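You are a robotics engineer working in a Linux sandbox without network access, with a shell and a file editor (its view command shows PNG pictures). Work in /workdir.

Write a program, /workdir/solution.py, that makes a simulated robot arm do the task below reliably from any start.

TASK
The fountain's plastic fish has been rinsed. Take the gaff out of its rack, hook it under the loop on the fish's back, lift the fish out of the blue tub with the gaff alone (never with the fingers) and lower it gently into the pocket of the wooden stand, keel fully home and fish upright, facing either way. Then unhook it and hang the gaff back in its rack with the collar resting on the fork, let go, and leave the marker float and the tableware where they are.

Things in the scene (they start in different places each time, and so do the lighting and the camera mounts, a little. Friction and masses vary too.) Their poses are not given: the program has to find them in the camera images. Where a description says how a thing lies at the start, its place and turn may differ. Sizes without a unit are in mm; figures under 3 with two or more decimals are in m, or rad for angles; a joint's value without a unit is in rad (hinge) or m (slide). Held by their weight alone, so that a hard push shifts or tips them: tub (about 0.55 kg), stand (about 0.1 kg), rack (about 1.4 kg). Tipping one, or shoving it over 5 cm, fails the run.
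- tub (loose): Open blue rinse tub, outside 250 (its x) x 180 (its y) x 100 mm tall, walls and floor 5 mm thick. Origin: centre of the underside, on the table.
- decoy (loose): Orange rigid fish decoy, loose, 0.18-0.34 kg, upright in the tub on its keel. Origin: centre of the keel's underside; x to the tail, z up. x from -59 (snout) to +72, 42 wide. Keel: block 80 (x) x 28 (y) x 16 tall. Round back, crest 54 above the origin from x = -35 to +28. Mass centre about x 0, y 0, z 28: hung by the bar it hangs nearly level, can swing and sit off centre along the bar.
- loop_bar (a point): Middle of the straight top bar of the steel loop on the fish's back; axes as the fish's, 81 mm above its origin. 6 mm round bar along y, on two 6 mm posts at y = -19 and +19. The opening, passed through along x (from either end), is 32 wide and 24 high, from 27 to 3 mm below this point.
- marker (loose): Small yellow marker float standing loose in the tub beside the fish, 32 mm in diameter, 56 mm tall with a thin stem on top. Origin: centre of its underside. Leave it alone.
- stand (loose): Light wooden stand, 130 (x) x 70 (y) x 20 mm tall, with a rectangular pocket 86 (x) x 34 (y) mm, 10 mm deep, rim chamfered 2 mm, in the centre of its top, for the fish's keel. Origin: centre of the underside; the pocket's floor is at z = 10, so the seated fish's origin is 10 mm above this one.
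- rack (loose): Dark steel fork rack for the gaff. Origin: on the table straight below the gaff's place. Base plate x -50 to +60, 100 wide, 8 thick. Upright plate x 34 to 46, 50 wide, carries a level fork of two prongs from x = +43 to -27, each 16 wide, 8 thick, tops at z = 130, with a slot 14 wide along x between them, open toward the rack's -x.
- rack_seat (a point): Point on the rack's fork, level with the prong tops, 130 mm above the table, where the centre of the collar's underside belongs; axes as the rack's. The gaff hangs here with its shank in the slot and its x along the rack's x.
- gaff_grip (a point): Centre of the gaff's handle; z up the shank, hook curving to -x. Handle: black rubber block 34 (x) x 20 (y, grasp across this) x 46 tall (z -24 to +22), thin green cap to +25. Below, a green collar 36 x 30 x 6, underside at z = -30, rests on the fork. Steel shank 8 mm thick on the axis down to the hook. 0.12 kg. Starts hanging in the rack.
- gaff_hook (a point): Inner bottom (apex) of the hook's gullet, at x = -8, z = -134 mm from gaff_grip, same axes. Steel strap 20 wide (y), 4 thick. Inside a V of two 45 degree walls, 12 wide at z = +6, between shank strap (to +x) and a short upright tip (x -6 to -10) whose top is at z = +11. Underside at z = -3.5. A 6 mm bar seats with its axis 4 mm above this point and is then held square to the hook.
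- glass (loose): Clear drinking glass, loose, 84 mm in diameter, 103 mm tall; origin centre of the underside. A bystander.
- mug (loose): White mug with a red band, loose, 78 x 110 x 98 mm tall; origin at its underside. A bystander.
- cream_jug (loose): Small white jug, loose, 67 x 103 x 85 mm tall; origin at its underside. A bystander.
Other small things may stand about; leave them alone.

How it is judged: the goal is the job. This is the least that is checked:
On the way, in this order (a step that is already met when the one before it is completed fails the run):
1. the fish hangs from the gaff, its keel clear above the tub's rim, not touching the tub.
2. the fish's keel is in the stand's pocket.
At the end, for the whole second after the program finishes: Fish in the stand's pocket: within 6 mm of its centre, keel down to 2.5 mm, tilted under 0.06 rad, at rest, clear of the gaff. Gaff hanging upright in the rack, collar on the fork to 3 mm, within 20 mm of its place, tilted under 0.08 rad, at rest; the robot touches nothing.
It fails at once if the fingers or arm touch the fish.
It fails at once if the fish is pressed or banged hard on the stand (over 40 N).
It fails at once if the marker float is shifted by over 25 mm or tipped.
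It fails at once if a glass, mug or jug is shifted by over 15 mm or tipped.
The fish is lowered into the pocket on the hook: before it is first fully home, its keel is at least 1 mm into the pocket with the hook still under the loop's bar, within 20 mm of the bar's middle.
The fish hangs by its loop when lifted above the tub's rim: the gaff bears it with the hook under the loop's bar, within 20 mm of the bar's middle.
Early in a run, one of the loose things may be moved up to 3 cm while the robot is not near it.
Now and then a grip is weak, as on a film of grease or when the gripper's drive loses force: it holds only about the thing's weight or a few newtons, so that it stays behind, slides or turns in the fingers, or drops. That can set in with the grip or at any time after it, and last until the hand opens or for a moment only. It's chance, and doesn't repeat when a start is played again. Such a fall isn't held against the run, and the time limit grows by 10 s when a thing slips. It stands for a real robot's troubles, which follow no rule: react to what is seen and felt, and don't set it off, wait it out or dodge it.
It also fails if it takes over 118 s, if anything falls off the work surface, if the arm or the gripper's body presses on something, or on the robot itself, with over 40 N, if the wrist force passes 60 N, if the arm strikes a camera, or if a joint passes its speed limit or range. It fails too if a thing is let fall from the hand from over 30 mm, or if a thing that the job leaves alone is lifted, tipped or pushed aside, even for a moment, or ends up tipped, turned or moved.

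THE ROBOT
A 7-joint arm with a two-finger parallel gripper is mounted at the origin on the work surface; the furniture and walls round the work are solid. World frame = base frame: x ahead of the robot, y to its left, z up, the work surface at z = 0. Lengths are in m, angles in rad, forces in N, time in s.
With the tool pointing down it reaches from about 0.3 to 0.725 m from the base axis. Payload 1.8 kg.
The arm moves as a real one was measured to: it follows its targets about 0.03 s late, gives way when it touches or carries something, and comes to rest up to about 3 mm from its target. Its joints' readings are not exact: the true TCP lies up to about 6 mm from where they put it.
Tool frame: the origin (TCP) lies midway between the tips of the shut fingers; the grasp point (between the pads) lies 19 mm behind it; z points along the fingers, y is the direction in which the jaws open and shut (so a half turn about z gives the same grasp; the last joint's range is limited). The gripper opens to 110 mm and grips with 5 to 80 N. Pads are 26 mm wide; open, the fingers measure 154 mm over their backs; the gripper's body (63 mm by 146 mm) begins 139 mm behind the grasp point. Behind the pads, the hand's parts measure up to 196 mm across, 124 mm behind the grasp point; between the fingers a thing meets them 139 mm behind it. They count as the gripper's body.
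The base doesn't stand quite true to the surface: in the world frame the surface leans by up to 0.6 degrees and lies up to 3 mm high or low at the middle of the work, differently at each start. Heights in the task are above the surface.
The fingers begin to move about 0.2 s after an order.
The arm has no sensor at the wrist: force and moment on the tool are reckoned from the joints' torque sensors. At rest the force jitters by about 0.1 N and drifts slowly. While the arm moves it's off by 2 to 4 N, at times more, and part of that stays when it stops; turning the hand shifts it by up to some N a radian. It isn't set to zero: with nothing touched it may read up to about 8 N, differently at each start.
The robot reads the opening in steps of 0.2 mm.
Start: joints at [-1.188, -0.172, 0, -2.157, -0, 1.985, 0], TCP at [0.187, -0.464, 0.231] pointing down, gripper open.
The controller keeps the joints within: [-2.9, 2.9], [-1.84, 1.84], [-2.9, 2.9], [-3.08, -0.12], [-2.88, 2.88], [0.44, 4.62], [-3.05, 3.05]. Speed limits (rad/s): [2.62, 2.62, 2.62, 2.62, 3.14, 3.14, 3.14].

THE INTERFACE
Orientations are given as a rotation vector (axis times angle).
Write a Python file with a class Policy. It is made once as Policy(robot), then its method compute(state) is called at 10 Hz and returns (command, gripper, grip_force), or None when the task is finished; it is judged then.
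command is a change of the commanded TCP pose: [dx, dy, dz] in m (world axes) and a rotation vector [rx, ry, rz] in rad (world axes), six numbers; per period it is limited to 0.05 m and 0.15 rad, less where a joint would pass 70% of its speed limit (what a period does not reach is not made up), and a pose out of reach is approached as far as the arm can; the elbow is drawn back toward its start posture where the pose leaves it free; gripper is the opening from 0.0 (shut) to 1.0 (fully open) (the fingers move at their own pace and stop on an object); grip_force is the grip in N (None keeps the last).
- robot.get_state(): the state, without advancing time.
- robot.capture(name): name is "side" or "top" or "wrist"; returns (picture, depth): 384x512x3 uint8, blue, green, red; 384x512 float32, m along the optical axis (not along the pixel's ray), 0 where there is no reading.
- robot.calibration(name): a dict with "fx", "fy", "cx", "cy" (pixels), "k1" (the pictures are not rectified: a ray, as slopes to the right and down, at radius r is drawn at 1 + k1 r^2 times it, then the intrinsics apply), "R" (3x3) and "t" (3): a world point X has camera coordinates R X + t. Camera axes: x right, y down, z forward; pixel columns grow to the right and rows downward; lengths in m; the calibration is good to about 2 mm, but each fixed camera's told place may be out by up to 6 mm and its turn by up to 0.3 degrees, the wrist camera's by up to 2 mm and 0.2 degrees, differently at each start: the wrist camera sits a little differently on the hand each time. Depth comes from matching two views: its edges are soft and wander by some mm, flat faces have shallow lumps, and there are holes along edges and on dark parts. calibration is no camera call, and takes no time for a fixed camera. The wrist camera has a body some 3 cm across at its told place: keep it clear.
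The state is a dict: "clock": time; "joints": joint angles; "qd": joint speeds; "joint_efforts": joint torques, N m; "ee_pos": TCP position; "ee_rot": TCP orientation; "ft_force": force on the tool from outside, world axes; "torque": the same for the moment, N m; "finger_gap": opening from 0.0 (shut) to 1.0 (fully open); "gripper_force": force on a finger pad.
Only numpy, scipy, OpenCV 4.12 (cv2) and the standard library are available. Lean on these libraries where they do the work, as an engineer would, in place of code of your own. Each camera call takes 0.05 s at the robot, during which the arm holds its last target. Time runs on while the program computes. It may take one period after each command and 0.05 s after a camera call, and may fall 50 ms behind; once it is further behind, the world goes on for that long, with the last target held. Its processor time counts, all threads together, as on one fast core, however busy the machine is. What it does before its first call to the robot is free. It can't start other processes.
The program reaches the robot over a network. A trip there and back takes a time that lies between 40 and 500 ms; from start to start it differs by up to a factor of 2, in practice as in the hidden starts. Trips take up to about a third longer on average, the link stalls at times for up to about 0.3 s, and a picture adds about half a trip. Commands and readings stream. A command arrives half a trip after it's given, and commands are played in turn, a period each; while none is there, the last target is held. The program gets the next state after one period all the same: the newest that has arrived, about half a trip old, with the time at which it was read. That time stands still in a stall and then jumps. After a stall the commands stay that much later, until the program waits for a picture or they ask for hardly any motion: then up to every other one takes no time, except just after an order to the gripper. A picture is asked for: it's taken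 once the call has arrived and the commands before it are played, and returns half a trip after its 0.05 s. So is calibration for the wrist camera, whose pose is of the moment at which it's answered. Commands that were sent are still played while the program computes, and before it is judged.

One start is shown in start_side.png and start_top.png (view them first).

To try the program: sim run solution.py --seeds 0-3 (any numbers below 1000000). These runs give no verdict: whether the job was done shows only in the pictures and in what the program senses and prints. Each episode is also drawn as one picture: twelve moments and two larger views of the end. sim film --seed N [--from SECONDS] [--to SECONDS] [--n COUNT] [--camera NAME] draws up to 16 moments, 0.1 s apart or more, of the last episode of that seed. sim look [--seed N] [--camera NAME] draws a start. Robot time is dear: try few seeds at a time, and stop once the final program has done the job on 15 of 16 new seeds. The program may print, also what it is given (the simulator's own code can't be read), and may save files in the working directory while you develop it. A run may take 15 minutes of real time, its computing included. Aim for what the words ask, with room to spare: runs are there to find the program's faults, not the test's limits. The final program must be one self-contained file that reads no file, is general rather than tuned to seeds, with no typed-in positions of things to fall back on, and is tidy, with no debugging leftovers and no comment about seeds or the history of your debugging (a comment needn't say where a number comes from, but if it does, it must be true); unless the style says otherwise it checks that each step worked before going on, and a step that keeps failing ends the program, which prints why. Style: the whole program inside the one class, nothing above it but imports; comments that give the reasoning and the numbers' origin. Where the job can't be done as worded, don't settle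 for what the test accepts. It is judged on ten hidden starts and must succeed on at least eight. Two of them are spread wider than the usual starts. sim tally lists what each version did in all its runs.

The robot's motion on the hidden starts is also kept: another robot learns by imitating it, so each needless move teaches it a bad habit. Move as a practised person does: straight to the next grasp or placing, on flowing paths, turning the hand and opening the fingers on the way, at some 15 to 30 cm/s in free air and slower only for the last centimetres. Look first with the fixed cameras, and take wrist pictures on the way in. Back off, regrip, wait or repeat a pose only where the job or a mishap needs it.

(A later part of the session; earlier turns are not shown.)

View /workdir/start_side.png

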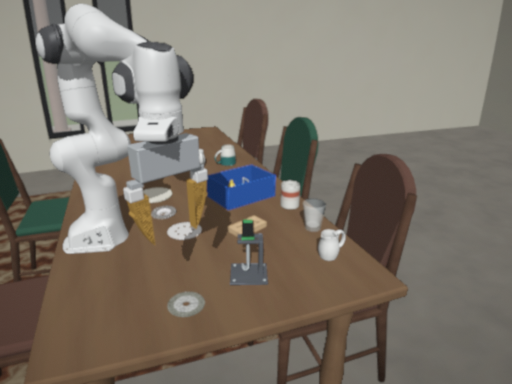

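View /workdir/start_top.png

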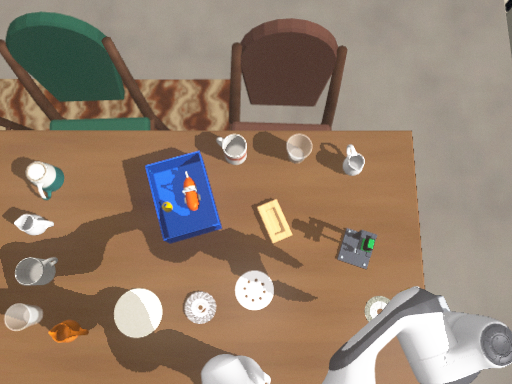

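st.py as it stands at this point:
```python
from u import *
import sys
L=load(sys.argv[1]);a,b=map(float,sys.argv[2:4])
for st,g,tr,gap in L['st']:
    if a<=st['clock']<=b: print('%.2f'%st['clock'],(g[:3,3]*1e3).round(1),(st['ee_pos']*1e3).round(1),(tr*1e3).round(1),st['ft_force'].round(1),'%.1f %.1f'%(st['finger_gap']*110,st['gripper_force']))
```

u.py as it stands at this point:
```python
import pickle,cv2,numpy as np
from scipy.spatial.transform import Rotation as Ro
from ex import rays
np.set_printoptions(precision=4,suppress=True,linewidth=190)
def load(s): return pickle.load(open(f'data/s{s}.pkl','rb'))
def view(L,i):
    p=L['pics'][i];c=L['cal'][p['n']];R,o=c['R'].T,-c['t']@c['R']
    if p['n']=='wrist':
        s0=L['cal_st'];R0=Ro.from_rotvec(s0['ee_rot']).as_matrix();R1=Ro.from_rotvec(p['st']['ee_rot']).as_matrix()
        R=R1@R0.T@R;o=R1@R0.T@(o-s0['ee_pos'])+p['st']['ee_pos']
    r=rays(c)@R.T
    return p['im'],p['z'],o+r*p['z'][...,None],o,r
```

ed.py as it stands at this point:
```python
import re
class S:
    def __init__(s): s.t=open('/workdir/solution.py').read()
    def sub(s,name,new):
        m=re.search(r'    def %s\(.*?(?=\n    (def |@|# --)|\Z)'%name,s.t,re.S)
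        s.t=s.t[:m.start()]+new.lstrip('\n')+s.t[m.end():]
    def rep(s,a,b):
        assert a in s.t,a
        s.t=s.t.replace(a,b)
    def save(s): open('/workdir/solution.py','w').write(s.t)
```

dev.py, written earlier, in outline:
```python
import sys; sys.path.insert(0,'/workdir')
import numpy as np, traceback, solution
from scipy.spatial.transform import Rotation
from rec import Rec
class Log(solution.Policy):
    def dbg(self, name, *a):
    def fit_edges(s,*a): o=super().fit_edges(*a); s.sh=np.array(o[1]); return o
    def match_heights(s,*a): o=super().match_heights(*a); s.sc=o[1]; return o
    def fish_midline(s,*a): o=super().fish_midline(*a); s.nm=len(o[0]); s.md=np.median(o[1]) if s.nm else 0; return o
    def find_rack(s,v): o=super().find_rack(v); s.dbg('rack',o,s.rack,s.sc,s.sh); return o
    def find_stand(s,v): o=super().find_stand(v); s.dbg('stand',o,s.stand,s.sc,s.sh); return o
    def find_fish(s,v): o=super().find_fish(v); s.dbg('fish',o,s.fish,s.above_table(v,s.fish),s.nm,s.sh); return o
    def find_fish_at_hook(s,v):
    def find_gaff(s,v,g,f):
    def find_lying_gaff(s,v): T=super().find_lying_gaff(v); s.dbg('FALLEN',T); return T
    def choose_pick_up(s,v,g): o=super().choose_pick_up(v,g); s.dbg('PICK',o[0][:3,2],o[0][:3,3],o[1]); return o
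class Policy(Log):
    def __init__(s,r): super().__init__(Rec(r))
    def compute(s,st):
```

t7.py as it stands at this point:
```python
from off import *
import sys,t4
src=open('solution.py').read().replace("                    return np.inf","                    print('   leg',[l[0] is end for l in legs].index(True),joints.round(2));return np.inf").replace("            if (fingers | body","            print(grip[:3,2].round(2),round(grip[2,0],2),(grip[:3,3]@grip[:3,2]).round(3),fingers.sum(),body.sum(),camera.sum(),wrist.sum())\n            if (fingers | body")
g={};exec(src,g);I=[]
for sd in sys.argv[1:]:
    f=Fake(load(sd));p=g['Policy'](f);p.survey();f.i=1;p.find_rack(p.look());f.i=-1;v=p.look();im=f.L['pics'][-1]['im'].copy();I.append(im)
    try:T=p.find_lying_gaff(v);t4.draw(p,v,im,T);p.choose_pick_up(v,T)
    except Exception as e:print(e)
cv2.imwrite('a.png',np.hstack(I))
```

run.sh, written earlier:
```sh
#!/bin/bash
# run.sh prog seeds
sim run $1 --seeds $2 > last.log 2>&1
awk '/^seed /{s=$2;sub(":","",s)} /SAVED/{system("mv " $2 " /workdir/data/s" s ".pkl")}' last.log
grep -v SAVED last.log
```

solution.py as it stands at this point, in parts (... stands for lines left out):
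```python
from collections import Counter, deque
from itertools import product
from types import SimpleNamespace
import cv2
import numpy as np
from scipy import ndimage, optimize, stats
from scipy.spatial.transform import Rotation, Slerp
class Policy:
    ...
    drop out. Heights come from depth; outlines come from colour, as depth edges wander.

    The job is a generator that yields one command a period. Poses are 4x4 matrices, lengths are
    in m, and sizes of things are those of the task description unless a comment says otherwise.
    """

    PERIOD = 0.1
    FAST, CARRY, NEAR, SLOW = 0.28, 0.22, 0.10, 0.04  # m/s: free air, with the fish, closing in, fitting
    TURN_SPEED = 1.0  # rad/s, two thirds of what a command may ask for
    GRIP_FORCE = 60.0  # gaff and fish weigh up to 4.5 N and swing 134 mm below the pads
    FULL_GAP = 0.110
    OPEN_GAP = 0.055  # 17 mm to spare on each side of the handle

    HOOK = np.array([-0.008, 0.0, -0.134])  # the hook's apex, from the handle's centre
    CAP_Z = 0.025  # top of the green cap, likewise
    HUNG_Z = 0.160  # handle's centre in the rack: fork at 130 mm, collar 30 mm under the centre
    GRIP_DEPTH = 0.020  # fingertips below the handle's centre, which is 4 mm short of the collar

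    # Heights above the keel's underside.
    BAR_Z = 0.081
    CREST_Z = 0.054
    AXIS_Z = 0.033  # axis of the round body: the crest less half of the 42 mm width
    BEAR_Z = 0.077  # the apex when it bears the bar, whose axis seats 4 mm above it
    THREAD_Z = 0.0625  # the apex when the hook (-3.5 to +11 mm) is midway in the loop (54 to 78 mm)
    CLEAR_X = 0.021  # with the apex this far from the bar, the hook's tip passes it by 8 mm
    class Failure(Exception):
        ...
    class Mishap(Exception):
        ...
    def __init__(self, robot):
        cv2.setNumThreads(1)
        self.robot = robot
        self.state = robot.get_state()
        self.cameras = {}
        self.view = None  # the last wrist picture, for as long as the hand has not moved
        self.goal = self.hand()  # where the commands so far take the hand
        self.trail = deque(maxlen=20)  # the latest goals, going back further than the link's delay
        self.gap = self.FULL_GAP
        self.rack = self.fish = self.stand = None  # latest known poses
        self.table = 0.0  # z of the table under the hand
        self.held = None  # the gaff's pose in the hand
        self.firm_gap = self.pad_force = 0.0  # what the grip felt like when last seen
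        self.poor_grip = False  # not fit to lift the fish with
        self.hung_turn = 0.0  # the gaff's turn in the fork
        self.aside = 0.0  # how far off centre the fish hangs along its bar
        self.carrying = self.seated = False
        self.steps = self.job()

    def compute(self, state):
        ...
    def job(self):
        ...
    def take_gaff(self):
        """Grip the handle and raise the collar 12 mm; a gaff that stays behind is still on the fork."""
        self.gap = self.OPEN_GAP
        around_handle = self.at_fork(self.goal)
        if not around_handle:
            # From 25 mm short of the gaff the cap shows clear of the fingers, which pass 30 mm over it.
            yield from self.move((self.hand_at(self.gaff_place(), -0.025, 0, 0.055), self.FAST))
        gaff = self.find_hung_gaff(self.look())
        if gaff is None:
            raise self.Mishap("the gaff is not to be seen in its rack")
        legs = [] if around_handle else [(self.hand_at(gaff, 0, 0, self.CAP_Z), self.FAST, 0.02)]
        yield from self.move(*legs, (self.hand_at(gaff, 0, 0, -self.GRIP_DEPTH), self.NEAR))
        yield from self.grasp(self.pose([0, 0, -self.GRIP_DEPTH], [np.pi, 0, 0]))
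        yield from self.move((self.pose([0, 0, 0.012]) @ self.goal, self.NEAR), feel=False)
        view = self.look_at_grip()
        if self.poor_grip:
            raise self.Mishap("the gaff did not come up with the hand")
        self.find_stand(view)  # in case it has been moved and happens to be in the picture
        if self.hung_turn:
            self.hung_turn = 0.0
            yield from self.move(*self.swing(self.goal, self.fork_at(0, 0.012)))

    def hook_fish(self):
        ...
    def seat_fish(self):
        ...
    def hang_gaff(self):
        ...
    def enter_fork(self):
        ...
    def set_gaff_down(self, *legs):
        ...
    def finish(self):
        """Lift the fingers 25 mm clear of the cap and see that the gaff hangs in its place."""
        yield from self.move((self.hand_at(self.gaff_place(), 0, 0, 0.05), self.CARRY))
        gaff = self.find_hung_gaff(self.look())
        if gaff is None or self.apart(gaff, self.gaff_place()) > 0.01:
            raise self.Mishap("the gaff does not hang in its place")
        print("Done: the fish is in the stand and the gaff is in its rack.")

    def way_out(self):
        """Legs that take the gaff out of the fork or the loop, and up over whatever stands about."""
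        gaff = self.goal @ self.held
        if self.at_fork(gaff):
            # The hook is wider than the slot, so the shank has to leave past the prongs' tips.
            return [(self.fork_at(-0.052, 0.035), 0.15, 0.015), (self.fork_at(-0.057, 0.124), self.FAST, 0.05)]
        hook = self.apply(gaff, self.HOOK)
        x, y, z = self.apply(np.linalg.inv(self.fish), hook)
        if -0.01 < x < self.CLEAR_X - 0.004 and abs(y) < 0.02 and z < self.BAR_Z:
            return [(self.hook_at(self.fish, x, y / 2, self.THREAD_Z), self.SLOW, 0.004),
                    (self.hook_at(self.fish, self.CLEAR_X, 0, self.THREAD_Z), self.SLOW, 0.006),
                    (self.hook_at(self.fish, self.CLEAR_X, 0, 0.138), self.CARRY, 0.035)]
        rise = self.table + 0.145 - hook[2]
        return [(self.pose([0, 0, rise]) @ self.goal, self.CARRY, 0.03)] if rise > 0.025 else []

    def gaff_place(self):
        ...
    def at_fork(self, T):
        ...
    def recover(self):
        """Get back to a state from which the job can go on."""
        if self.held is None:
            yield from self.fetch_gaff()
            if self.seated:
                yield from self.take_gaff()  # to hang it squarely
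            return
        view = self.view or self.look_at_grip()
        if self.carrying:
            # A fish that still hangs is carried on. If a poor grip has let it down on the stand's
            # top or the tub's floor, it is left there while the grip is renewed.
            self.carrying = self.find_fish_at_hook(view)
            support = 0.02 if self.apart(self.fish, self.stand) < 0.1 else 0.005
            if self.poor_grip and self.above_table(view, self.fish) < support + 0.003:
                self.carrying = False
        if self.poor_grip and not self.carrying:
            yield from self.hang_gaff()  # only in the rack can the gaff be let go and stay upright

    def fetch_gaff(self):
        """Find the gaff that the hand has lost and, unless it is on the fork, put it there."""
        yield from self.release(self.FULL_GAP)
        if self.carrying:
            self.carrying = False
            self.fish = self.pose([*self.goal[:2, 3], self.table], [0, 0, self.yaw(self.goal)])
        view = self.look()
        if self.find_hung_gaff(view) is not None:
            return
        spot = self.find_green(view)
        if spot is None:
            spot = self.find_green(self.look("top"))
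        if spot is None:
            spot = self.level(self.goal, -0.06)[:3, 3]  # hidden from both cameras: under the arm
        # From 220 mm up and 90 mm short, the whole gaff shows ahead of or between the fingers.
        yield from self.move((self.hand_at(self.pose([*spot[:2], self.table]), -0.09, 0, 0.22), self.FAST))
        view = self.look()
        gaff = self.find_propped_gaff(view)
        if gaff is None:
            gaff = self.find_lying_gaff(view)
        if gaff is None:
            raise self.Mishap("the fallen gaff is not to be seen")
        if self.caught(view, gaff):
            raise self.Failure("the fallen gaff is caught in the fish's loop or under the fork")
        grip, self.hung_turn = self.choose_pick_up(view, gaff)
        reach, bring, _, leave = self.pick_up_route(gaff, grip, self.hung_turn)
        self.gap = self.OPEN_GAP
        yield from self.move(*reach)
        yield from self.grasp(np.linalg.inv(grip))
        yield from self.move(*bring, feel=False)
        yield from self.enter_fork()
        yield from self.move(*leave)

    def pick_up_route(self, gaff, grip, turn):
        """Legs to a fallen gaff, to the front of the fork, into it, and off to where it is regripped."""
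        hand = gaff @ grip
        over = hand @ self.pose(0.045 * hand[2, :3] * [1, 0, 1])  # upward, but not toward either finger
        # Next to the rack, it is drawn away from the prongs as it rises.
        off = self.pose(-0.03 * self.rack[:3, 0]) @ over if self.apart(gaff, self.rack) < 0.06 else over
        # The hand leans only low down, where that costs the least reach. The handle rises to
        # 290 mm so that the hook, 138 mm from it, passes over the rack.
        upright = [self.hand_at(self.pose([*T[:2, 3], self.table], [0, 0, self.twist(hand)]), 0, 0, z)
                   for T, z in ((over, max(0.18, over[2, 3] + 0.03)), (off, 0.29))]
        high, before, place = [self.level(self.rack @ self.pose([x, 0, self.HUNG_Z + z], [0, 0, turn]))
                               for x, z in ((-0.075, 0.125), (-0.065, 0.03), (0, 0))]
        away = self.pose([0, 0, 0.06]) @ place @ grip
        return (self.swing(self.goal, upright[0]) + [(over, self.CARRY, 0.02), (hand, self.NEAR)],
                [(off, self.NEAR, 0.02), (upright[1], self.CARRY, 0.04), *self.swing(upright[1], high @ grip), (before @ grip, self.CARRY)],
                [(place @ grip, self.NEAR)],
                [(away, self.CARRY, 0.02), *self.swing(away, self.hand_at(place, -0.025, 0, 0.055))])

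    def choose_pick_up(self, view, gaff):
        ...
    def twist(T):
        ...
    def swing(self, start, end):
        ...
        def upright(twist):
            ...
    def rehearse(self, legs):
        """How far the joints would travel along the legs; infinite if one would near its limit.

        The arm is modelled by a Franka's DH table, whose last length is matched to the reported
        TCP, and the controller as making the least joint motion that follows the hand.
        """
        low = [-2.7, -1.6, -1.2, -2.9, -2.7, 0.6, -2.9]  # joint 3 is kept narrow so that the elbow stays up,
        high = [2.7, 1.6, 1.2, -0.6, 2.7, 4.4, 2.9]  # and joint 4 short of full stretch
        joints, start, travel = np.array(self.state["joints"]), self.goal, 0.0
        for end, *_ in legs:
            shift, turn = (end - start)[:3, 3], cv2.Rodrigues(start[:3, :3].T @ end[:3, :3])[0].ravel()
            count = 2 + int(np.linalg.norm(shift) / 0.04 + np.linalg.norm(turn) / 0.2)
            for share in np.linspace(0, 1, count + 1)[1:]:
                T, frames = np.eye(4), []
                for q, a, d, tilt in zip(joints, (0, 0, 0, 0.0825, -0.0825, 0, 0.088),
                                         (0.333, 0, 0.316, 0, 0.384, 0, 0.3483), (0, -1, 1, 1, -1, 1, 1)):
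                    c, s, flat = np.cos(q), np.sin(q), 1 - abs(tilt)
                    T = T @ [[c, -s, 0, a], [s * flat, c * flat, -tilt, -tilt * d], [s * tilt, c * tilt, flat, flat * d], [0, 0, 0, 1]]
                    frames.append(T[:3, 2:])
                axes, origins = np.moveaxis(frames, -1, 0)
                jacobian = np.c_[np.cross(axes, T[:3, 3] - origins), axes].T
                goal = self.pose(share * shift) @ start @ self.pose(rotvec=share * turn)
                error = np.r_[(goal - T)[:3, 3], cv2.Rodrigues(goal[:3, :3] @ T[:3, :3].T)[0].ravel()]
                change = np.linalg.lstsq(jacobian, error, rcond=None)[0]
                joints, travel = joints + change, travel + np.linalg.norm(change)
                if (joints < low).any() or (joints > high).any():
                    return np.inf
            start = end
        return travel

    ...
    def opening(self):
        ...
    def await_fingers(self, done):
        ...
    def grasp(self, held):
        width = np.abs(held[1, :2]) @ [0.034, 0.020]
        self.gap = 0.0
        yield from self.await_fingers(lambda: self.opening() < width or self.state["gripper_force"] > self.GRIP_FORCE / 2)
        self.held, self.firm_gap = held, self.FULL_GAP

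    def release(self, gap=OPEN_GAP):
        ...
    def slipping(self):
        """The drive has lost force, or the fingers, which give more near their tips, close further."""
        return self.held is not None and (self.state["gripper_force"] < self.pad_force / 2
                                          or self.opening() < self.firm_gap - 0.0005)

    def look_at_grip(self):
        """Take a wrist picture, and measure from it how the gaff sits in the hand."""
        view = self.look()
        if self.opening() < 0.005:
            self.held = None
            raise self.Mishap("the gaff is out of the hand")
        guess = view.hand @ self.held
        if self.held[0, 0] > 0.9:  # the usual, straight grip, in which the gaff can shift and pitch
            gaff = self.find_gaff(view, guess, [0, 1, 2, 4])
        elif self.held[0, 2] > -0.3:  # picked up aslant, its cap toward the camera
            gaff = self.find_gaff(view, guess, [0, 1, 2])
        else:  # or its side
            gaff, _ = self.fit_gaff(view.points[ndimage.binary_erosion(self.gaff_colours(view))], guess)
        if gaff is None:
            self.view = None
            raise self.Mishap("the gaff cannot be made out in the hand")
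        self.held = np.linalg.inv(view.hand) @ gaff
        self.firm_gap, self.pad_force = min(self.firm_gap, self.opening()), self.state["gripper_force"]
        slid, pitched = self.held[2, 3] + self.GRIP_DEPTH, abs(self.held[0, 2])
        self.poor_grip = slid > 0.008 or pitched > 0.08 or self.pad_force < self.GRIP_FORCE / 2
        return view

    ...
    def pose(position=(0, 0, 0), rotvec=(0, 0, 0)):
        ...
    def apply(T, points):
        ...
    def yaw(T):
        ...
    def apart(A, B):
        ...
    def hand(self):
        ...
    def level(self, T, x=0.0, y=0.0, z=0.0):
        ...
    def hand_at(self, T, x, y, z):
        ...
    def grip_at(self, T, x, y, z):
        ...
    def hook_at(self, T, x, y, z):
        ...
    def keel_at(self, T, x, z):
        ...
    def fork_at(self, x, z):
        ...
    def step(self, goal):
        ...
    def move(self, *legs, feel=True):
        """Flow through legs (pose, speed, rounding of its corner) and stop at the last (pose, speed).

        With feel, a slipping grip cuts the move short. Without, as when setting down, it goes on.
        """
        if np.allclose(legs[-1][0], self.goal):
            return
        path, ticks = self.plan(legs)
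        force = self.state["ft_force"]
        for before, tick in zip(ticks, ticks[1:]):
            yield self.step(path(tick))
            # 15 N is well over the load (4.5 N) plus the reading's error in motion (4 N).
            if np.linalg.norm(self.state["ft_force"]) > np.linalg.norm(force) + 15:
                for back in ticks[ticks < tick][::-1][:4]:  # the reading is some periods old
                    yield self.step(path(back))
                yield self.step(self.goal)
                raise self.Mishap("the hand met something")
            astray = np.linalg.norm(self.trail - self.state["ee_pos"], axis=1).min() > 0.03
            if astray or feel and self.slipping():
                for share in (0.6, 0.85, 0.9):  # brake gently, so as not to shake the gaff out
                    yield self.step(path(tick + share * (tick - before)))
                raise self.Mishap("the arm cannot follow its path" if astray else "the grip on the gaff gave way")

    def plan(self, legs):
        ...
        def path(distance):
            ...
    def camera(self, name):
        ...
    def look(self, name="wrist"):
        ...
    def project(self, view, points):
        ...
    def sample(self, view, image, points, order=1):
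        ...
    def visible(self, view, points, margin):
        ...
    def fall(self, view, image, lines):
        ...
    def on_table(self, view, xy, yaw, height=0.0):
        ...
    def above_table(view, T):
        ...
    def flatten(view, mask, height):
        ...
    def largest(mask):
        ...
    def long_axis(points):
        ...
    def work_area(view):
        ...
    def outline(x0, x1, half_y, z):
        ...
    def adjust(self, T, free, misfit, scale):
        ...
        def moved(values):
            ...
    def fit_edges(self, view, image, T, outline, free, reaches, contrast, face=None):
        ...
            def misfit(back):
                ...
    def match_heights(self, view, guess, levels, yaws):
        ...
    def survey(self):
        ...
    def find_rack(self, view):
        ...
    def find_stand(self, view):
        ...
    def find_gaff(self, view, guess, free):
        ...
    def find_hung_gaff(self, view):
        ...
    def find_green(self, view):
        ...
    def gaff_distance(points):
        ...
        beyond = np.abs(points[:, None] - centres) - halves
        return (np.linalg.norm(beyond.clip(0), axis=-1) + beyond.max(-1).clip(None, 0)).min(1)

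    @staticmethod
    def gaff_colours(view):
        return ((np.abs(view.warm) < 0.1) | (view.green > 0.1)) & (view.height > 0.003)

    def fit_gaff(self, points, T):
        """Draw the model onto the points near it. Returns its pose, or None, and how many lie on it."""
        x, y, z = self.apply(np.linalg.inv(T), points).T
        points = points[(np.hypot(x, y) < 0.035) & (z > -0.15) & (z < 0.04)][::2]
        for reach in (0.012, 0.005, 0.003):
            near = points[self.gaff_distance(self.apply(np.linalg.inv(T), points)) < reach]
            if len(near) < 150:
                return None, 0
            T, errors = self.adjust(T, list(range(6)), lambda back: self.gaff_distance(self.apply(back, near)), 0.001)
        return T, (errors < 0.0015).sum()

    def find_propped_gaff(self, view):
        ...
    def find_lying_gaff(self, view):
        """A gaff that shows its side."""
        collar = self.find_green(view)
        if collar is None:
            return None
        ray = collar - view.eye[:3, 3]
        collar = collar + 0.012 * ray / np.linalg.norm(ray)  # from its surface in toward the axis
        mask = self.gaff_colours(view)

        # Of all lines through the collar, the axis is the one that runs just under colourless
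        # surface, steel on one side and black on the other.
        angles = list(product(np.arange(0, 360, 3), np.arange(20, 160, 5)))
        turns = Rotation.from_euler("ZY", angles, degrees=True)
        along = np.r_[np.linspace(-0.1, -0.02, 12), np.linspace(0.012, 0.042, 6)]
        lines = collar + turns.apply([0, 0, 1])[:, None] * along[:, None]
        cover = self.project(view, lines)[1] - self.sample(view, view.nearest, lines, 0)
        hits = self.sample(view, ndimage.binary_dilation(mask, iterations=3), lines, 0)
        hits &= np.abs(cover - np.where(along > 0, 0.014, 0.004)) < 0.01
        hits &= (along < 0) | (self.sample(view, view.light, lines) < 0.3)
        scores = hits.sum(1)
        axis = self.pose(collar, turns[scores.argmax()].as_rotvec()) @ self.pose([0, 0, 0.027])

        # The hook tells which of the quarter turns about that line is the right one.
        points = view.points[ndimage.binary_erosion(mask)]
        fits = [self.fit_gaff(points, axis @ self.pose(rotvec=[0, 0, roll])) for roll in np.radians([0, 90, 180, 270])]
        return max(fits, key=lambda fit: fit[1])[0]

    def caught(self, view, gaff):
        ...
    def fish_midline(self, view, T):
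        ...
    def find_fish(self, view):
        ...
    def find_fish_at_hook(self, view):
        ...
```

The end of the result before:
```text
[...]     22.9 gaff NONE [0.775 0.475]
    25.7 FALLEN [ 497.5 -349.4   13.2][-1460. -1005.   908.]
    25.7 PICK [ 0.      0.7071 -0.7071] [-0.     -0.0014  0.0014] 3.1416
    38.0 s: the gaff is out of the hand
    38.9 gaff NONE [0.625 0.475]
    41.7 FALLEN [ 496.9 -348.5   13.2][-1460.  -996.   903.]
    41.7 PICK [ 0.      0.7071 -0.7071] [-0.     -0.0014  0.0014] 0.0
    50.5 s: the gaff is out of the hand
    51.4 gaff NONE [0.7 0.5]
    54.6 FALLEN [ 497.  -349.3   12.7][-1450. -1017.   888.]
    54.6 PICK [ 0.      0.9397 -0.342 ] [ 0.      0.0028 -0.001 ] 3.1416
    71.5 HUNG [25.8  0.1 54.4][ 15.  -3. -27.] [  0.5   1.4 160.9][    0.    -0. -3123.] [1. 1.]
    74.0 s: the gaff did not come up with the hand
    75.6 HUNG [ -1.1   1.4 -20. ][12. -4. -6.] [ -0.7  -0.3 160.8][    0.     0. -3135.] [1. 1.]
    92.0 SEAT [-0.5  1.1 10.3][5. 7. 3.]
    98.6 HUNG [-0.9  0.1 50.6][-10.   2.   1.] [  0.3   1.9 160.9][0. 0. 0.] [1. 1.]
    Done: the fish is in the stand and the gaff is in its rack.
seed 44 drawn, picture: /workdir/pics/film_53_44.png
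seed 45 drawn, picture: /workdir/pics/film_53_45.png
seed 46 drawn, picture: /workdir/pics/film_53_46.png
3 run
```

```bash
cd /workdir; python3 st.py 46 16.3 19 | awk 'NR%2'; echo; python3 st.py 46 29 33.5 | awk 'NR%2'; echo;  python3 st.py 46 73 74.2; python3 - <<'E'
from u import *
for p in load(46)['pics']: print(p['st']['clock'],(p['err']*1e3).round(1))
E
sim film --seed 46 --from 16.5 --to 19 --n 8 --camera wrist
```

```text
16.32 [ 486.9 -370.    14. ] [ 486.2 -366.4   25.3] [] [ 0.6 -2.   0.5] 55.0 0.0
16.52 [ 486.9 -370.    14. ] [ 487.1 -367.    24.9] [] [ 0.1 -1.2  1.1] 55.0 0.0
16.72 [ 486.9 -370.    14. ] [ 487.  -367.4   25. ] [] [-0.1 -1.9  0.6] 29.2 24.4
16.93 [ 486.9 -370.    18.4] [ 487.8 -372.6   29.2] [] [ 0.7 -4.   1.1] 1.5 0.2
17.12 [ 486.9 -370.1   34.7] [ 488.1 -369.    28.4] [] [ 1.6 -3.2  0.7] 0.4 0.3
17.32 [ 486.9 -370.3   57.4] [ 488.6 -368.9   41.5] [] [ 0.7 -1.5 -1.2] 0.4 0.0
17.52 [ 486.9 -370.4   82.8] [ 487.8 -370.    66.1] [] [ 1.1 -2.1 -1.5] 0.4 0.0
17.72 [ 486.9 -370.4  111.9] [ 487.1 -369.8   89.7] [] [ 1.  -1.2 -0.8] 0.4 0.0
17.92 [ 486.9 -370.4  141.1] [ 492.1 -368.8  117.7] [] [ 2.  -2.4  0.3] 0.4 0.0
18.12 [ 486.9 -370.4  170.4] [ 491.  -366.7  140.4] [] [ 0.1 -3.  -1.5] 0.4 0.0
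18.32 [ 486.9 -370.4  199.6] [ 490.4 -365.8  170.5] [] [ 1.7 -0.9  0.6] 0.4 0.0
18.52 [ 486.9 -370.4  228.9] [ 487.  -365.4  184.3] [] [-1.5 -2.5 -2.1] 0.4 0.0
18.72 [ 486.9 -370.4  258.1] [ 490.  -365.   220.3] [] [ 0.5 -2.6  3. ] 0.4 0.0
18.93 [ 487.3 -368.7  283.4] [ 487.4 -366.4  245.9] [] [ 0.4 -2.3 -0.5] 0.4 0.0

29.07 [ 478.1 -349.8  191.3] [ 471.7 -348.5  194.6] [] [ 2.3 -1.4  1.9] 55.0 0.0
29.27 [ 481.8 -349.5  189. ] [ 475.5 -348.2  192.4] [] [ 1.9 -0.3  1.7] 55.0 0.0
29.48 [ 485.6 -349.2  186.8] [ 479.4 -347.8  190.2] [] [ 1.7 -0.8  1.2] 55.0 0.0
29.68 [ 489.3 -349.   184.5] [ 483.4 -347.5  187.9] [] [ 1.4 -1.4  1.1] 55.0 0.0
29.88 [ 493.1 -348.7  182.3] [ 487.2 -347.2  185.7] [] [3.3 0.2 0.6] 55.0 0.0
30.07 [ 495.7 -348.5  174.9] [ 491.  -347.   183.5] [] [ 1.7 -1.9  1. ] 55.0 0.0
30.27 [ 496.2 -348.4  157.8] [ 494.8 -346.8  180.5] [] [ 3.  -1.5  1.9] 55.0 0.0
30.48 [ 496.2 -348.4  138.8] [ 504.3 -350.9  169. ] [] [ 6.1 -2.9  2.4] 55.0 0.0
30.68 [ 496.2 -348.4  119.9] [ 495.1 -347.6  149.3] [] [ 1.7 -1.5  3.4] 55.0 0.0
30.88 [ 496.2 -348.4  101. ] [ 498.  -348.4  129.1] [] [ 3.9 -1.8  2.1] 55.0 0.0
31.07 [ 496.2 -348.4   82. ] [ 494.5 -346.9  112.3] [] [ 0.6 -0.6 -0. ] 55.0 0.0
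31.27 [ 496.2 -348.4   65.5] [ 501.7 -346.4  108.9] [] [ 2.9 -1.5  3.3] 55.0 0.0
31.48 [ 496.2 -348.6   46.1] [ 499.6 -349.    99.2] [] [ 3.7 -2.1  2.3] 55.0 0.0
31.68 [ 496.1 -348.8   26.1] [ 499.9 -347.6   86.2] [] [2.1 0.5 2.9] 55.0 0.0
31.88 [ 496.1 -348.9   15.3] [ 499.2 -349.5   63. ] [] [ 1.6 -2.1  3. ] 55.0 0.0
32.08 [ 496.1 -348.9   14.4] [ 500.7 -348.7   47.4] [] [ 3.  -0.9  1.5] 55.0 0.0
32.27 [ 496.1 -348.9   14.4] [ 500.4 -350.1   43.3] [] [ 2.8 -1.2  1.1] 55.0 0.0
32.47 [ 496.1 -348.9   14.4] [ 501.1 -350.    43.9] [] [ 3.1 -1.6  1.2] 52.1 0.0
32.67 [ 496.1 -348.9   15.3] [ 501.3 -350.7   44.4] [] [ 2.7 -0.9  1.3] 2.3 0.0
32.88 [ 496.1 -348.8   25.8] [ 501.4 -350.5   44.4] [] [ 2.8 -0.8  1.5] 0.4 0.0
33.08 [ 496.2 -348.6   45.7] [ 502.2 -350.9   46.6] [] [ 1.9 -0.9  0.4] 0.4 0.0
33.27 [ 496.2 -348.4   70.5] [ 502.8 -352.1   64. ] [] [ 3.2 -2.  -0.1] 0.4 0.0
33.47 [ 496.2 -348.4   97.7] [ 502.1 -352.2   86.7] [] [ 2.4 -1.2  1. ] 0.4 0.0

73.00 [ 583.2 -284.7  141.5] [ 582.2 -284.2  141.8] [] [ 2.5 -0.8  0.4] 55.0 0.0
73.10 [ 583.2 -284.7  141.5] [ 582.3 -284.2  141.8] [] [ 2.6 -0.8  0.5] 29.2 0.0
73.20 [ 583.2 -284.7  141.5] [ 582.3 -284.4  141.8] [] [ 1.8 -0.8  0.3] 17.4 60.0
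73.30 [ 583.2 -284.7  142.2] [ 582.3 -284.4  141.8] [] [ 1.5 -0.8  0.9] 17.4 60.0
73.40 [ 583.2 -284.7  145.2] [ 582.3 -284.4  141.8] [] [ 1.5 -0.7  0.8] 18.9 19.8
73.49 [ 583.2 -284.7  149.7] [ 582.3 -284.4  141.9] [] [ 1.5 -0.8 -0.2] 18.9 19.3
73.60 [ 583.2 -284.7  152.7] [ 582.9 -284.5  142.8] [] [ 1.6 -1.5 -1.5] 18.9 19.3
73.70 [ 583.2 -284.7  153.5] [ 583.5 -284.7  146.7] [] [ 3.5 -2.6 -1.4] 18.9 19.3
74.15 [ 582.3 -284.3  153.4] [ 582.4 -284.2  153.8] [] [ 2.6 -0.5 -0.3] 18.9 19.3
0.2417 [-0. -0.  0.]
3.2083 [ 0.6 -0.2  0. ]
5.725 [-0.3 -1.2  0.5]
7.1583 [-0.5  0.1 -0.6]
9.175 [-0.1  0.1 -0.4]
10.5833 [ 0.  -0.   0.5]
11.5167 [-0.  -0.1  0. ]
13.0083 [ 0.8 -1.  -0.2]
22.025 [1.7 3.7 2. ]
22.95 [ 0.8 -0.9  0.7]
25.6667 [-1.3 -0.9 -0.4]
37.9833 [ 9.  -2.1  2.8]
38.9167 [ 0.7 -0.8  0.8]
41.725 [-0.8 -0.6 -0. ]
50.5 [ 8.7 -3.   1.4]
51.4417 [-0.2  0.1  0.4]
51.8333 [0.1 0.1 0. ]
54.575 [ 0.2 -0.6 -0.8]
66.1417 [-0.3  0.4 -1.3]
71.5417 [ 1.5 -0.   0.6]
74.05 [-0.9  0.5  0.3]
75.6083 [-0.1  0.1  0.8]
77.5583 [ 0.1 -0.  -0.9]
84.3833 [-1.5 -0.4 -0.1]
87.3083 [ 0.9 -1.3 -1.5]
90.15 [-0.7  0.3 -0.3]
91.9667 [-0.1 -0.   1.9]
95.5833 [ 0.2  0.2 -0.4]
98.5917 [0.8 0.6 1.2]
picture: /workdir/pics/part_1_46.png
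```

```bash
cd /workdir; python3 - <<'E'
from ed import S
s=S()
s.rep('''        yield from self.move(*reach)
        yield from self.grasp(np.linalg.inv(grip))
        yield from self.move(*bring, feel=False)
''','''        yield from self.move(*reach[:-1])
        # Leaning changes the arm's errors by some mm, so the gaff is measured again from close by.
        closer, _ = self.fit_gaff(self.look(), gaff)
        yield from self.move(((gaff if closer is None else closer) @ grip, self.NEAR))
        yield from self.grasp(np.linalg.inv(grip))
        yield from self.move(*bring)
''')
s.rep("[(over, self.CARRY, 0.02), (hand","[(over, self.EASY), (hand")
s.rep("(upright[1], self.CARRY, 0.04)","(upright[1], self.EASY, 0.04)")
s.rep("0.035), 0.15, 0.015)","0.035), self.EASY, 0.015)")
s.rep("    FAST, CARRY, NEAR, SLOW = 0.28, 0.22, 0.10, 0.04  # m/s: free air, with the fish, closing in, fitting\n","    # m/s: in free air, with the fish, leaving the slot or leaning the hand, closing in, fitting\n    FAST, CARRY, EASY, NEAR, SLOW = 0.28, 0.22, 0.15, 0.10, 0.04\n")
s.rep("self.fit_gaff(view.points[ndimage.binary_erosion(self.gaff_colours(view))], guess)","self.fit_gaff(view, guess)")
s.rep('''    def fit_gaff(self, points, T):
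        """Draw the model onto the points near it. Returns its pose, or None, and how many lie on it."""
''','''    def fit_gaff(self, view, T):
        """Draw the model onto the points near it. Returns its pose, or None, and how many lie on it."""
        points = view.points[ndimage.binary_erosion(self.gaff_colours(view))]
''')
s.rep("        points = view.points[ndimage.binary_erosion(mask)]\n","")
s.rep("self.fit_gaff(points, axis","self.fit_gaff(view, axis")
s.rep("self.held, self.firm_gap = held, self.FULL_GAP","self.held, self.firm_gap, self.pad_force = held, 0.0, 0.0")
s.rep("self.opening() < self.firm_gap - 0.0005)","self.opening() < max(self.firm_gap - 0.0005, self.EMPTY_GAP))")
s.rep("if self.opening() < 0.005:","if self.opening() < self.EMPTY_GAP:")
s.rep("each side of the handle\n","each side of the handle\n    EMPTY_GAP = 0.005  # thinner than any part by which the gaff can be held\n")
s.rep('''        self.firm_gap, self.pad_force = min(self.firm_gap, self.opening()), self.state["gripper_force"]
''','''        self.firm_gap = min(self.firm_gap or self.FULL_GAP, self.opening())
        self.pad_force = self.state["gripper_force"]
''')
s.rep("what the grip felt like when last seen","what the grip felt like when last seen; 0 until then")
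s.rep('''        gaff = self.find_hung_gaff(self.look())
        if gaff is None or self.apart(gaff, self.gaff_place()) > 0.01:
''','''        if not self.gaff_is_home():
''')
s.rep('''    def way_out(''','''    def gaff_is_home(self):
        gaff = self.find_hung_gaff(self.look())
        return gaff is not None and self.apart(gaff, self.gaff_place()) < 0.01

    def way_out(''')
s.rep('''            if self.seated:
                yield from self.take_gaff()''','''            if self.seated and (self.hung_turn or not self.gaff_is_home()):
                yield from self.take_gaff()''')
s.save()
E
cat > miss.py <<'E'
import sys; sys.path.insert(0,'/workdir')
import dev
# test only: the first lowering is aimed 8 mm to the side
class Policy(dev.Policy):
    once=True
    def find_stand(s,v):
        o=super().find_stand(v)
        if s.carrying and s.once: s.once=False; s.stand=s.stand@s.pose([0,.008,0])
        return o
E
(cd cases; touch d-hook_fish-3); ./run.sh inj.py 46 | grep -vE ' (stand|hang|fish|rack) [01]| gaff \['
(cd cases; touch e-hook_fish-16 f-hook_fish-20); ./run.sh inj.py 47-48 | grep -vE ' (stand|hang|fish|rack) [01]| gaff \['
./run.sh miss.py 49 | grep -vE ' (rack) [01]| gaff \['
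```

```text
seed 46: stopped at 23.07 s: the force at the wrist passed 60 N (23.07 s, 1.37 s of it while the program computed)
  peaks (forces smoothed over 0.04 s; joint_speed as a share of its limit): {'wrist_N': 60.83, 'joint_speed': 0.51}
  printed:
    CASE d-hook_fish-3
    3.2 HUNG [23.7  2.5 53.1][-7.  4. 29.] [ -0.6  -0.5 161. ][ -0.   0. -34.] [1. 1.]
    6.7 s: the grip on the gaff gave way
    7.1 s: the gaff is out of the hand
    8.0 gaff NONE [0.6 1. ]
    9.4 FALLEN [ 480.1 -321.6   12.6][-1225. -1286.  1174.]
    9.4 PICK [ 0.      0.7071 -0.7071] [-0.     -0.0014  0.0014] 3.1416
seed 46 drawn, picture: /workdir/pics/film_54_46.png
1 run
seed 47: ran (13.07 s, 1.02 s of it while the program computed)
  peaks (forces smoothed over 0.04 s; joint_speed as a share of its limit): {'wrist_N': 3.17, 'joint_speed': 0.28}
  printed:
    CASE f-hook_fish-20
    3.1 HUNG [15.7  6.8 55.3][-7. -8. -4.] [ -1.1   0.1 159.6][ 0. -0.  0.] [1. 1.]
    8.4 s: the grip on the gaff gave way
    8.8 s: the gaff is out of the hand
    9.7 gaff NONE [0.225 0.5  ]
    11.0 FALLEN [460.  -20.6  11.2][-1457.   968.  -885.]
    Stopped: the gaff has fallen where the hand cannot pick it up
seed 48: ran (49.77 s, 1.71 s of it while the program computed)
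  peaks (forces smoothed over 0.04 s; joint_speed as a share of its limit): {'wrist_N': 6.3, 'joint_speed': 0.35}
  printed:
    CASE e-hook_fish-16
    3.0 HUNG [22.7  0.4 52.9][ -7.  -3. -11.] [ -0.6  -1.  160. ][ 0. -0. 10.] [1. 1.]
    8.0 s: the grip on the gaff gave way
    8.2 s: the gaff is out of the hand
    9.0 gaff NONE [0.9 0.5]
    10.6 FALLEN [617.3 -44.4  11.2][1625.  128.  106.]
    10.6 PICK [-0.     -0.848  -0.5299] [-0.     -0.0025 -0.0016] 0.0
    27.5 HUNG [24.8 -4.6 56.2][-7. 10. -4.] [ -1.6   0.8 159.8][ 0. -0. -0.] [1. 1.]
    42.0 SEAT [-0.3  1.  10.1][5. 7. 0.]
    48.3 HUNG [-0.6 -0.5 51.6][ -9.  -3. -11.] [  1.1   1.5 159.9][ 0. -0.  9.] [1. 1.]
    Done: the fish is in the stand and the gaff is in its rack.
seed 47 drawn, picture: /workdir/pics/film_56_47.png
seed 48 drawn, picture: /workdir/pics/film_56_48.png
2 run
seed 49: ran (28.87 s, 0.72 s of it while the program computed)
  peaks (forces smoothed over 0.04 s; joint_speed as a share of its limit): {'wrist_N': 6.17, 'joint_speed': 0.22}
  printed:
    3.1 HUNG [21.   3.9 53.5][ 8. -3. 22.] [ -2.4   0.7 160.4][  0.  -0. -33.] [1. 1.]
    5.6 stand 0 [525.4 -22.4   1.4][ 11.  -0. 392.] 0.1035 [1. 1.]
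    9.4 fish 1 [535.9 170.2   8.2][  9.  -2. 358.] 0.005 29 [1.]
    9.4 stand 1 [533.6  -2.7   1.5][  9.  -2. 390.] 0.656 [1. 1.]
    12.3 hang 1 0.0007 0.0002 23 0.0174
    15.0 hang 1 0.0009 0.0006 16 0.0471
    15.0 stand 1 [533.4  -4.4   1.9][  9.  -3. 396.] 0.2841 [0.45 0.75]
    16.8 stand 1 [533.4  -4.3   1.8][  9.  -3. 393.] 0.2486 [0.4 0.6]
    16.8 hang 1 -0.002 0.0007 14 0.0186
    16.8 SEAT [-0.7  3.8 18.6][-8.  5.  3.]
    16.8 s: the keel is not home in the pocket
    16.8 hang 1 -0.002 0.0007 14 0.0186
    16.8 SEAT [-0.7  3.8 18.6][-8.  5.  3.]
    18.6 hang 1 -0.005 0.0006 14 0.0459
    18.6 stand 1 [533.3  -4.3   1.8][  9.  -3. 395.] 0.2412 [0.4   0.725]
    20.3 stand 1 [533.9  -4.3   1.4][  8.  -4. 394.] 0.267 [0.45  0.675]
    20.3 hang 1 -0.0043 0.0003 15 0.0099
    20.3 SEAT [-1.5  0.6  9.9][-7.  5.  1.]
    27.4 HUNG [-1.1 -1.1 51. ][ 6. -5.  4.] [  1.3   1.5 160.3][-0.  0. -6.] [1. 1.]
    Done: the fish is in the stand and the gaff is in its rack.
seed 49 drawn, picture: /workdir/pics/film_57_49.png
1 run
```

```bash
cd /workdir; sim film --seed 46 --from 20.5 --to 23.1 --n 6 --camera side; python3 t7.py 47 | head -20; cp $(ls -t pics/part* | head -1) b.png
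```

View /workdir/pics/film_54_46.png

View /workdir/b.png

```text
picture: /workdir/pics/part_2_46.png
[ 0.    0.71 -0.71] 0.71 0.008 247 15 0 0
[ 0.    0.71 -0.71] -0.71 0.008 247 15 0 0
[ 0.    0.85 -0.53] 0.85 0.008 211 1 0 0
[ 0.    0.85 -0.53] -0.85 0.008 211 1 0 0
[ 0.    0.71 -0.71] 0.71 0.003 110 0 0 0
[ 0.    0.71 -0.71] -0.71 0.003 110 0 0 0
[ 0.    0.85 -0.53] 0.85 0.003 51 0 0 0
[ 0.    0.85 -0.53] -0.85 0.003 51 0 0 0
[ 0.    0.94 -0.34] 0.94 0.008 170 0 0 0
[ 0.    0.94 -0.34] -0.94 0.008 170 0 0 0
[ 0.    0.71 -0.71] 0.71 -0.002 12 0 0 0
[ 0.    0.71 -0.71] -0.71 -0.002 12 0 0 0
[ 0.    0.85 -0.53] 0.85 -0.002 0 0 0 0
   leg 10 [-0.96  1.22 -0.07  0.01  0.49  0.52 -2.19]
   leg 17 [ 0.18  0.23 -1.23 -1.96  0.74  2.04 -0.81]
   leg 13 [-0.39  1.43 -0.17 -0.12 -0.66  0.89  2.06]
   leg 12 [-2.16 -0.83  1.31 -2.76 -0.62  3.54  1.39]
[ 0.    0.85 -0.53] -0.85 -0.002 0 0 0 0
   leg 4 [-1.19  0.03  1.21 -2.16 -0.13  1.97  2.84]
   leg 4 [-1.19  0.03  1.21 -2.16 -0.13  1.97  2.84]
```

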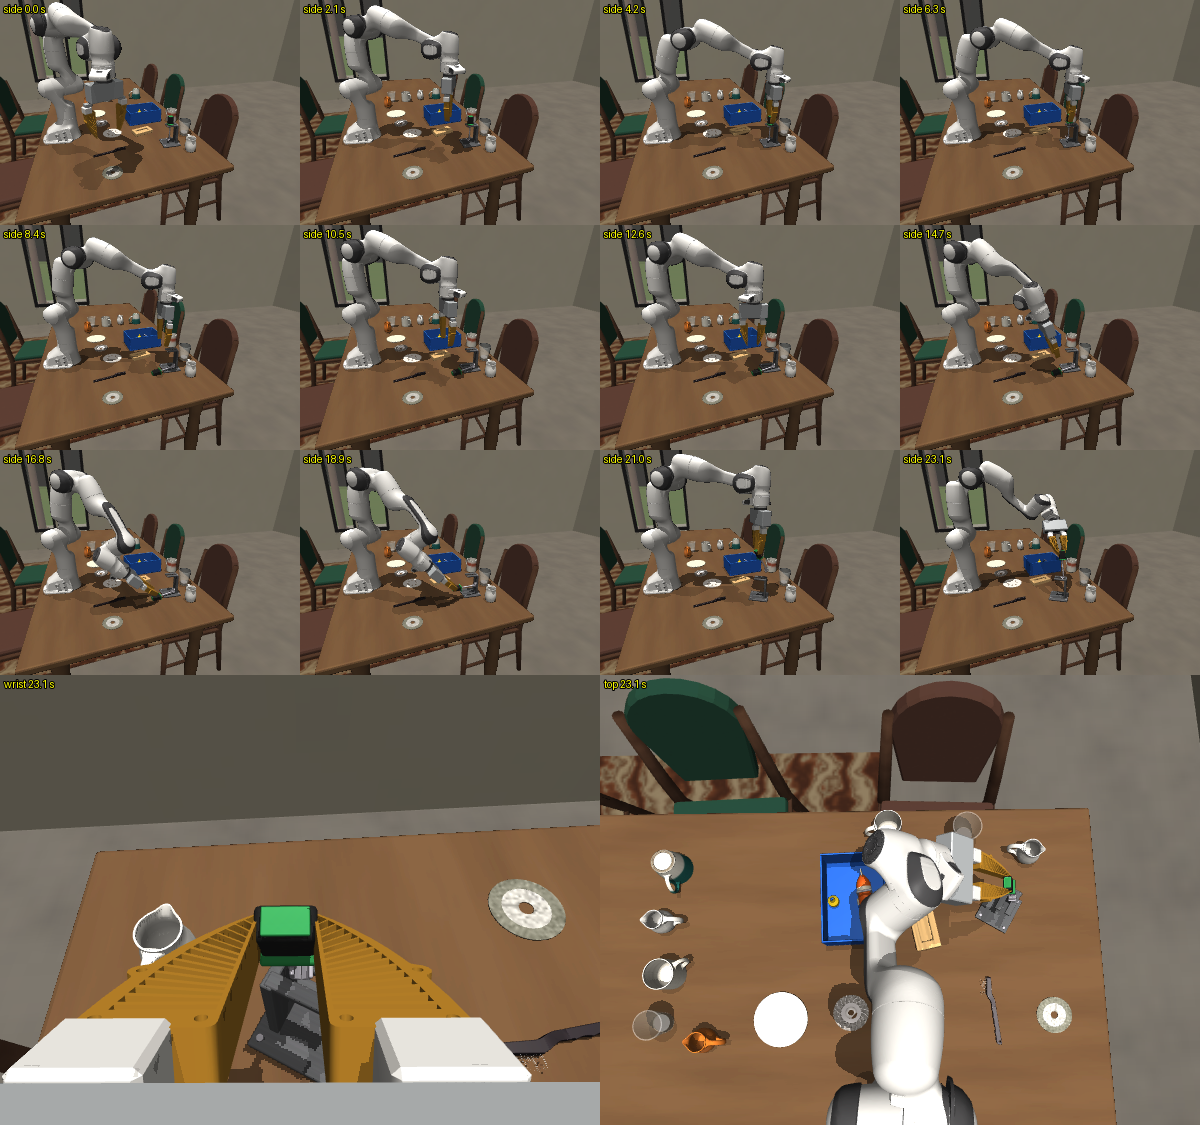

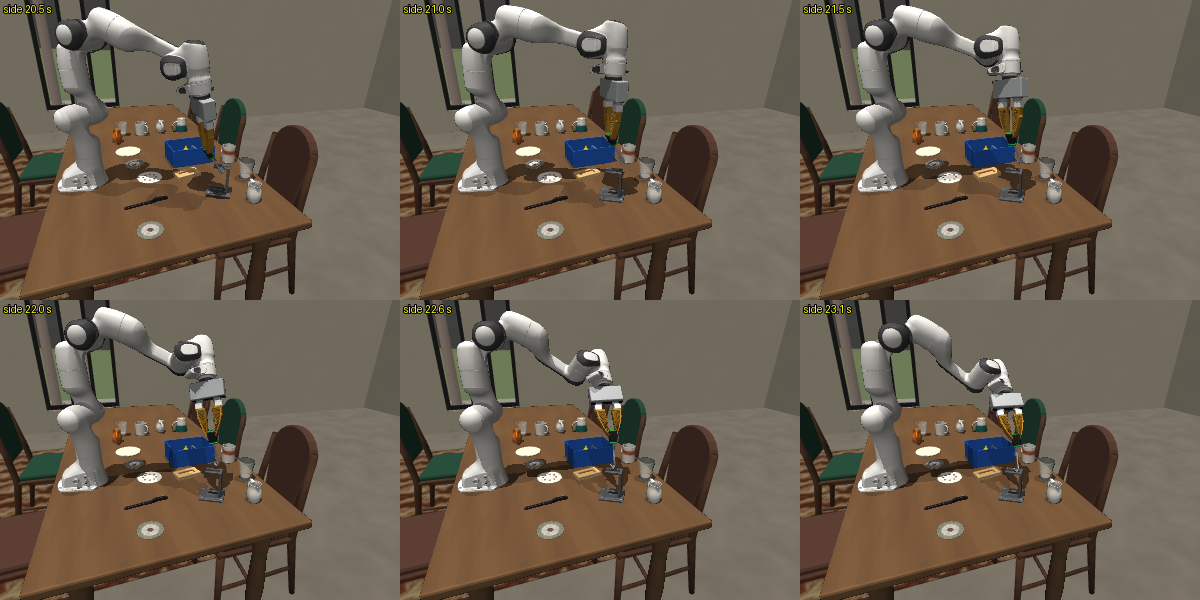

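```bash
cd /workdir; python3 - <<'E'
from ed import S
s=S()
s.rep('''        off = self.pose(-0.03 * self.rack[:3, 0]) @ over if self.apart(gaff, self.rack) < 0.06 else over
''','''        off = over
        if min(self.apart(T, self.rack) for T in (gaff, gaff @ self.pose(self.HOOK))) < 0.08:
            off = self.pose([*0.06 * (gaff - self.rack)[:2, 3] / self.apart(gaff, self.rack), 0]) @ over
''')
s.rep('''            # 15 N is well over the load (4.5 N) plus the reading's error in motion (4 N).
            if np.linalg.norm(self.state["ft_force"]) > np.linalg.norm(force) + 15:''','''            # 15 N is well over the fish's weight (3.3 N) plus the reading's error in motion (4 N).
            if np.linalg.norm(self.state["ft_force"] - force) > 15:''')
s.rep("                change = np.linalg.lstsq(jacobian, error, rcond=None)[0]\n","                pull = -0.09 * joints * [0, 0, 1, 0, 0, 0, 0]  # on the elbow, about as fast as the joint readings show\n                change = pull + np.linalg.lstsq(jacobian, error - jacobian @ pull, rcond=None)[0]\n")
s.save()
from u import *
for sd in list(range(20,32))+[40,41,42,44,45,48,49]:
    F=np.array([x[0]['ft_force'] for x in load(sd)['st']]);print(sd,round(max(np.linalg.norm(F[k:]-F[:-k],axis=1).max() for k in range(1,45)),1),end='; ')
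E
echo; (cd cases; touch d-hook_fish-3); ./run.sh inj.py 46 | grep -vE ' (stand|hang|fish|rack) [01]| gaff \['
(cd cases; touch f-hook_fish-20); ./run.sh inj.py 47 | grep -vE ' (stand|hang|fish|rack) [01]| gaff \['
```

```text
20 8.0; 21 7.3; 22 7.1; 23 13.0; 24 8.4; 25 6.5; 26 7.6; 27 8.8; 28 7.4; 29 8.6; 30 7.2; 31 7.8; 40 8.7; 41 8.5; 42 7.8; 44 7.7; 45 8.2; 48 8.4; 49 7.8; 
seed 46: ran (51.32 s, 1.78 s of it while the program computed)
  peaks (forces smoothed over 0.04 s; joint_speed as a share of its limit): {'wrist_N': 5.68, 'joint_speed': 0.71}
  printed:
    CASE d-hook_fish-3
    3.2 HUNG [23.7  2.5 53. ][-7.  4. 31.] [ -0.6  -0.5 161.1][  0.   0. -35.] [1. 1.]
    6.7 s: the grip on the gaff gave way
    7.1 s: the gaff is out of the hand
    8.0 gaff NONE [0.675 0.8  ]
    9.4 FALLEN [ 482.6 -317.6   17.3][-2224.   180.  2163.]
    9.4 PICK [ 0.7071 -0.     -0.7071] [ 0.0021  0.     -0.0021] -1.5708
    27.7 HUNG [25.  -1.1 55.8][ 5.  4. 38.] [  3.9  -0.1 160.9][    0.     0. -1612.] [1. 1.]
    43.1 SEAT [-0.3  1.1 10.2][5. 7. 1.]
    49.9 HUNG [-0.9 -0.1 51.1][-10.   4.   1.] [ -0.4   1.2 160.8][-0. -0. -4.] [1. 1.]
    Done: the fish is in the stand and the gaff is in its rack.
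seed 46 drawn, picture: /workdir/pics/film_58_46.png
1 run
seed 47: ran (52.73 s, 1.51 s of it while the program computed)
  peaks (forces smoothed over 0.04 s; joint_speed as a share of its limit): {'wrist_N': 6.52, 'joint_speed': 0.46}
  printed:
    CASE f-hook_fish-20
    3.1 HUNG [15.7  6.8 55.3][-7. -8. -4.] [ -1.1   0.1 159.6][ 0. -0.  0.] [1. 1.]
    8.4 s: the grip on the gaff gave way
    8.8 s: the gaff is out of the hand
    9.7 gaff NONE [0.225 0.5  ]
    11.1 FALLEN [451.  -12.5  11.4][-1223.  1365. -1240.]
    11.1 PICK [ 0.      0.7071 -0.7071] [-0.     -0.0014  0.0014] -1.5708
    27.4 HUNG [25.3  2.7 56.4][ -8.   3. -31.] [  2.4  -0.6 159.7][   -0.     0. -1535.] [1. 1.]
    44.0 SEAT [-0.   1.6 10. ][7. 1. 1.]
    51.3 HUNG [-0.8 -0.6 51.9][-7. -8.  0.] [  1.6   1.4 159.6][ 0. -0. -6.] [1. 1.]
    Done: the fish is in the stand and the gaff is in its rack.
seed 47 drawn, picture: /workdir/pics/film_59_47.png
1 run
```

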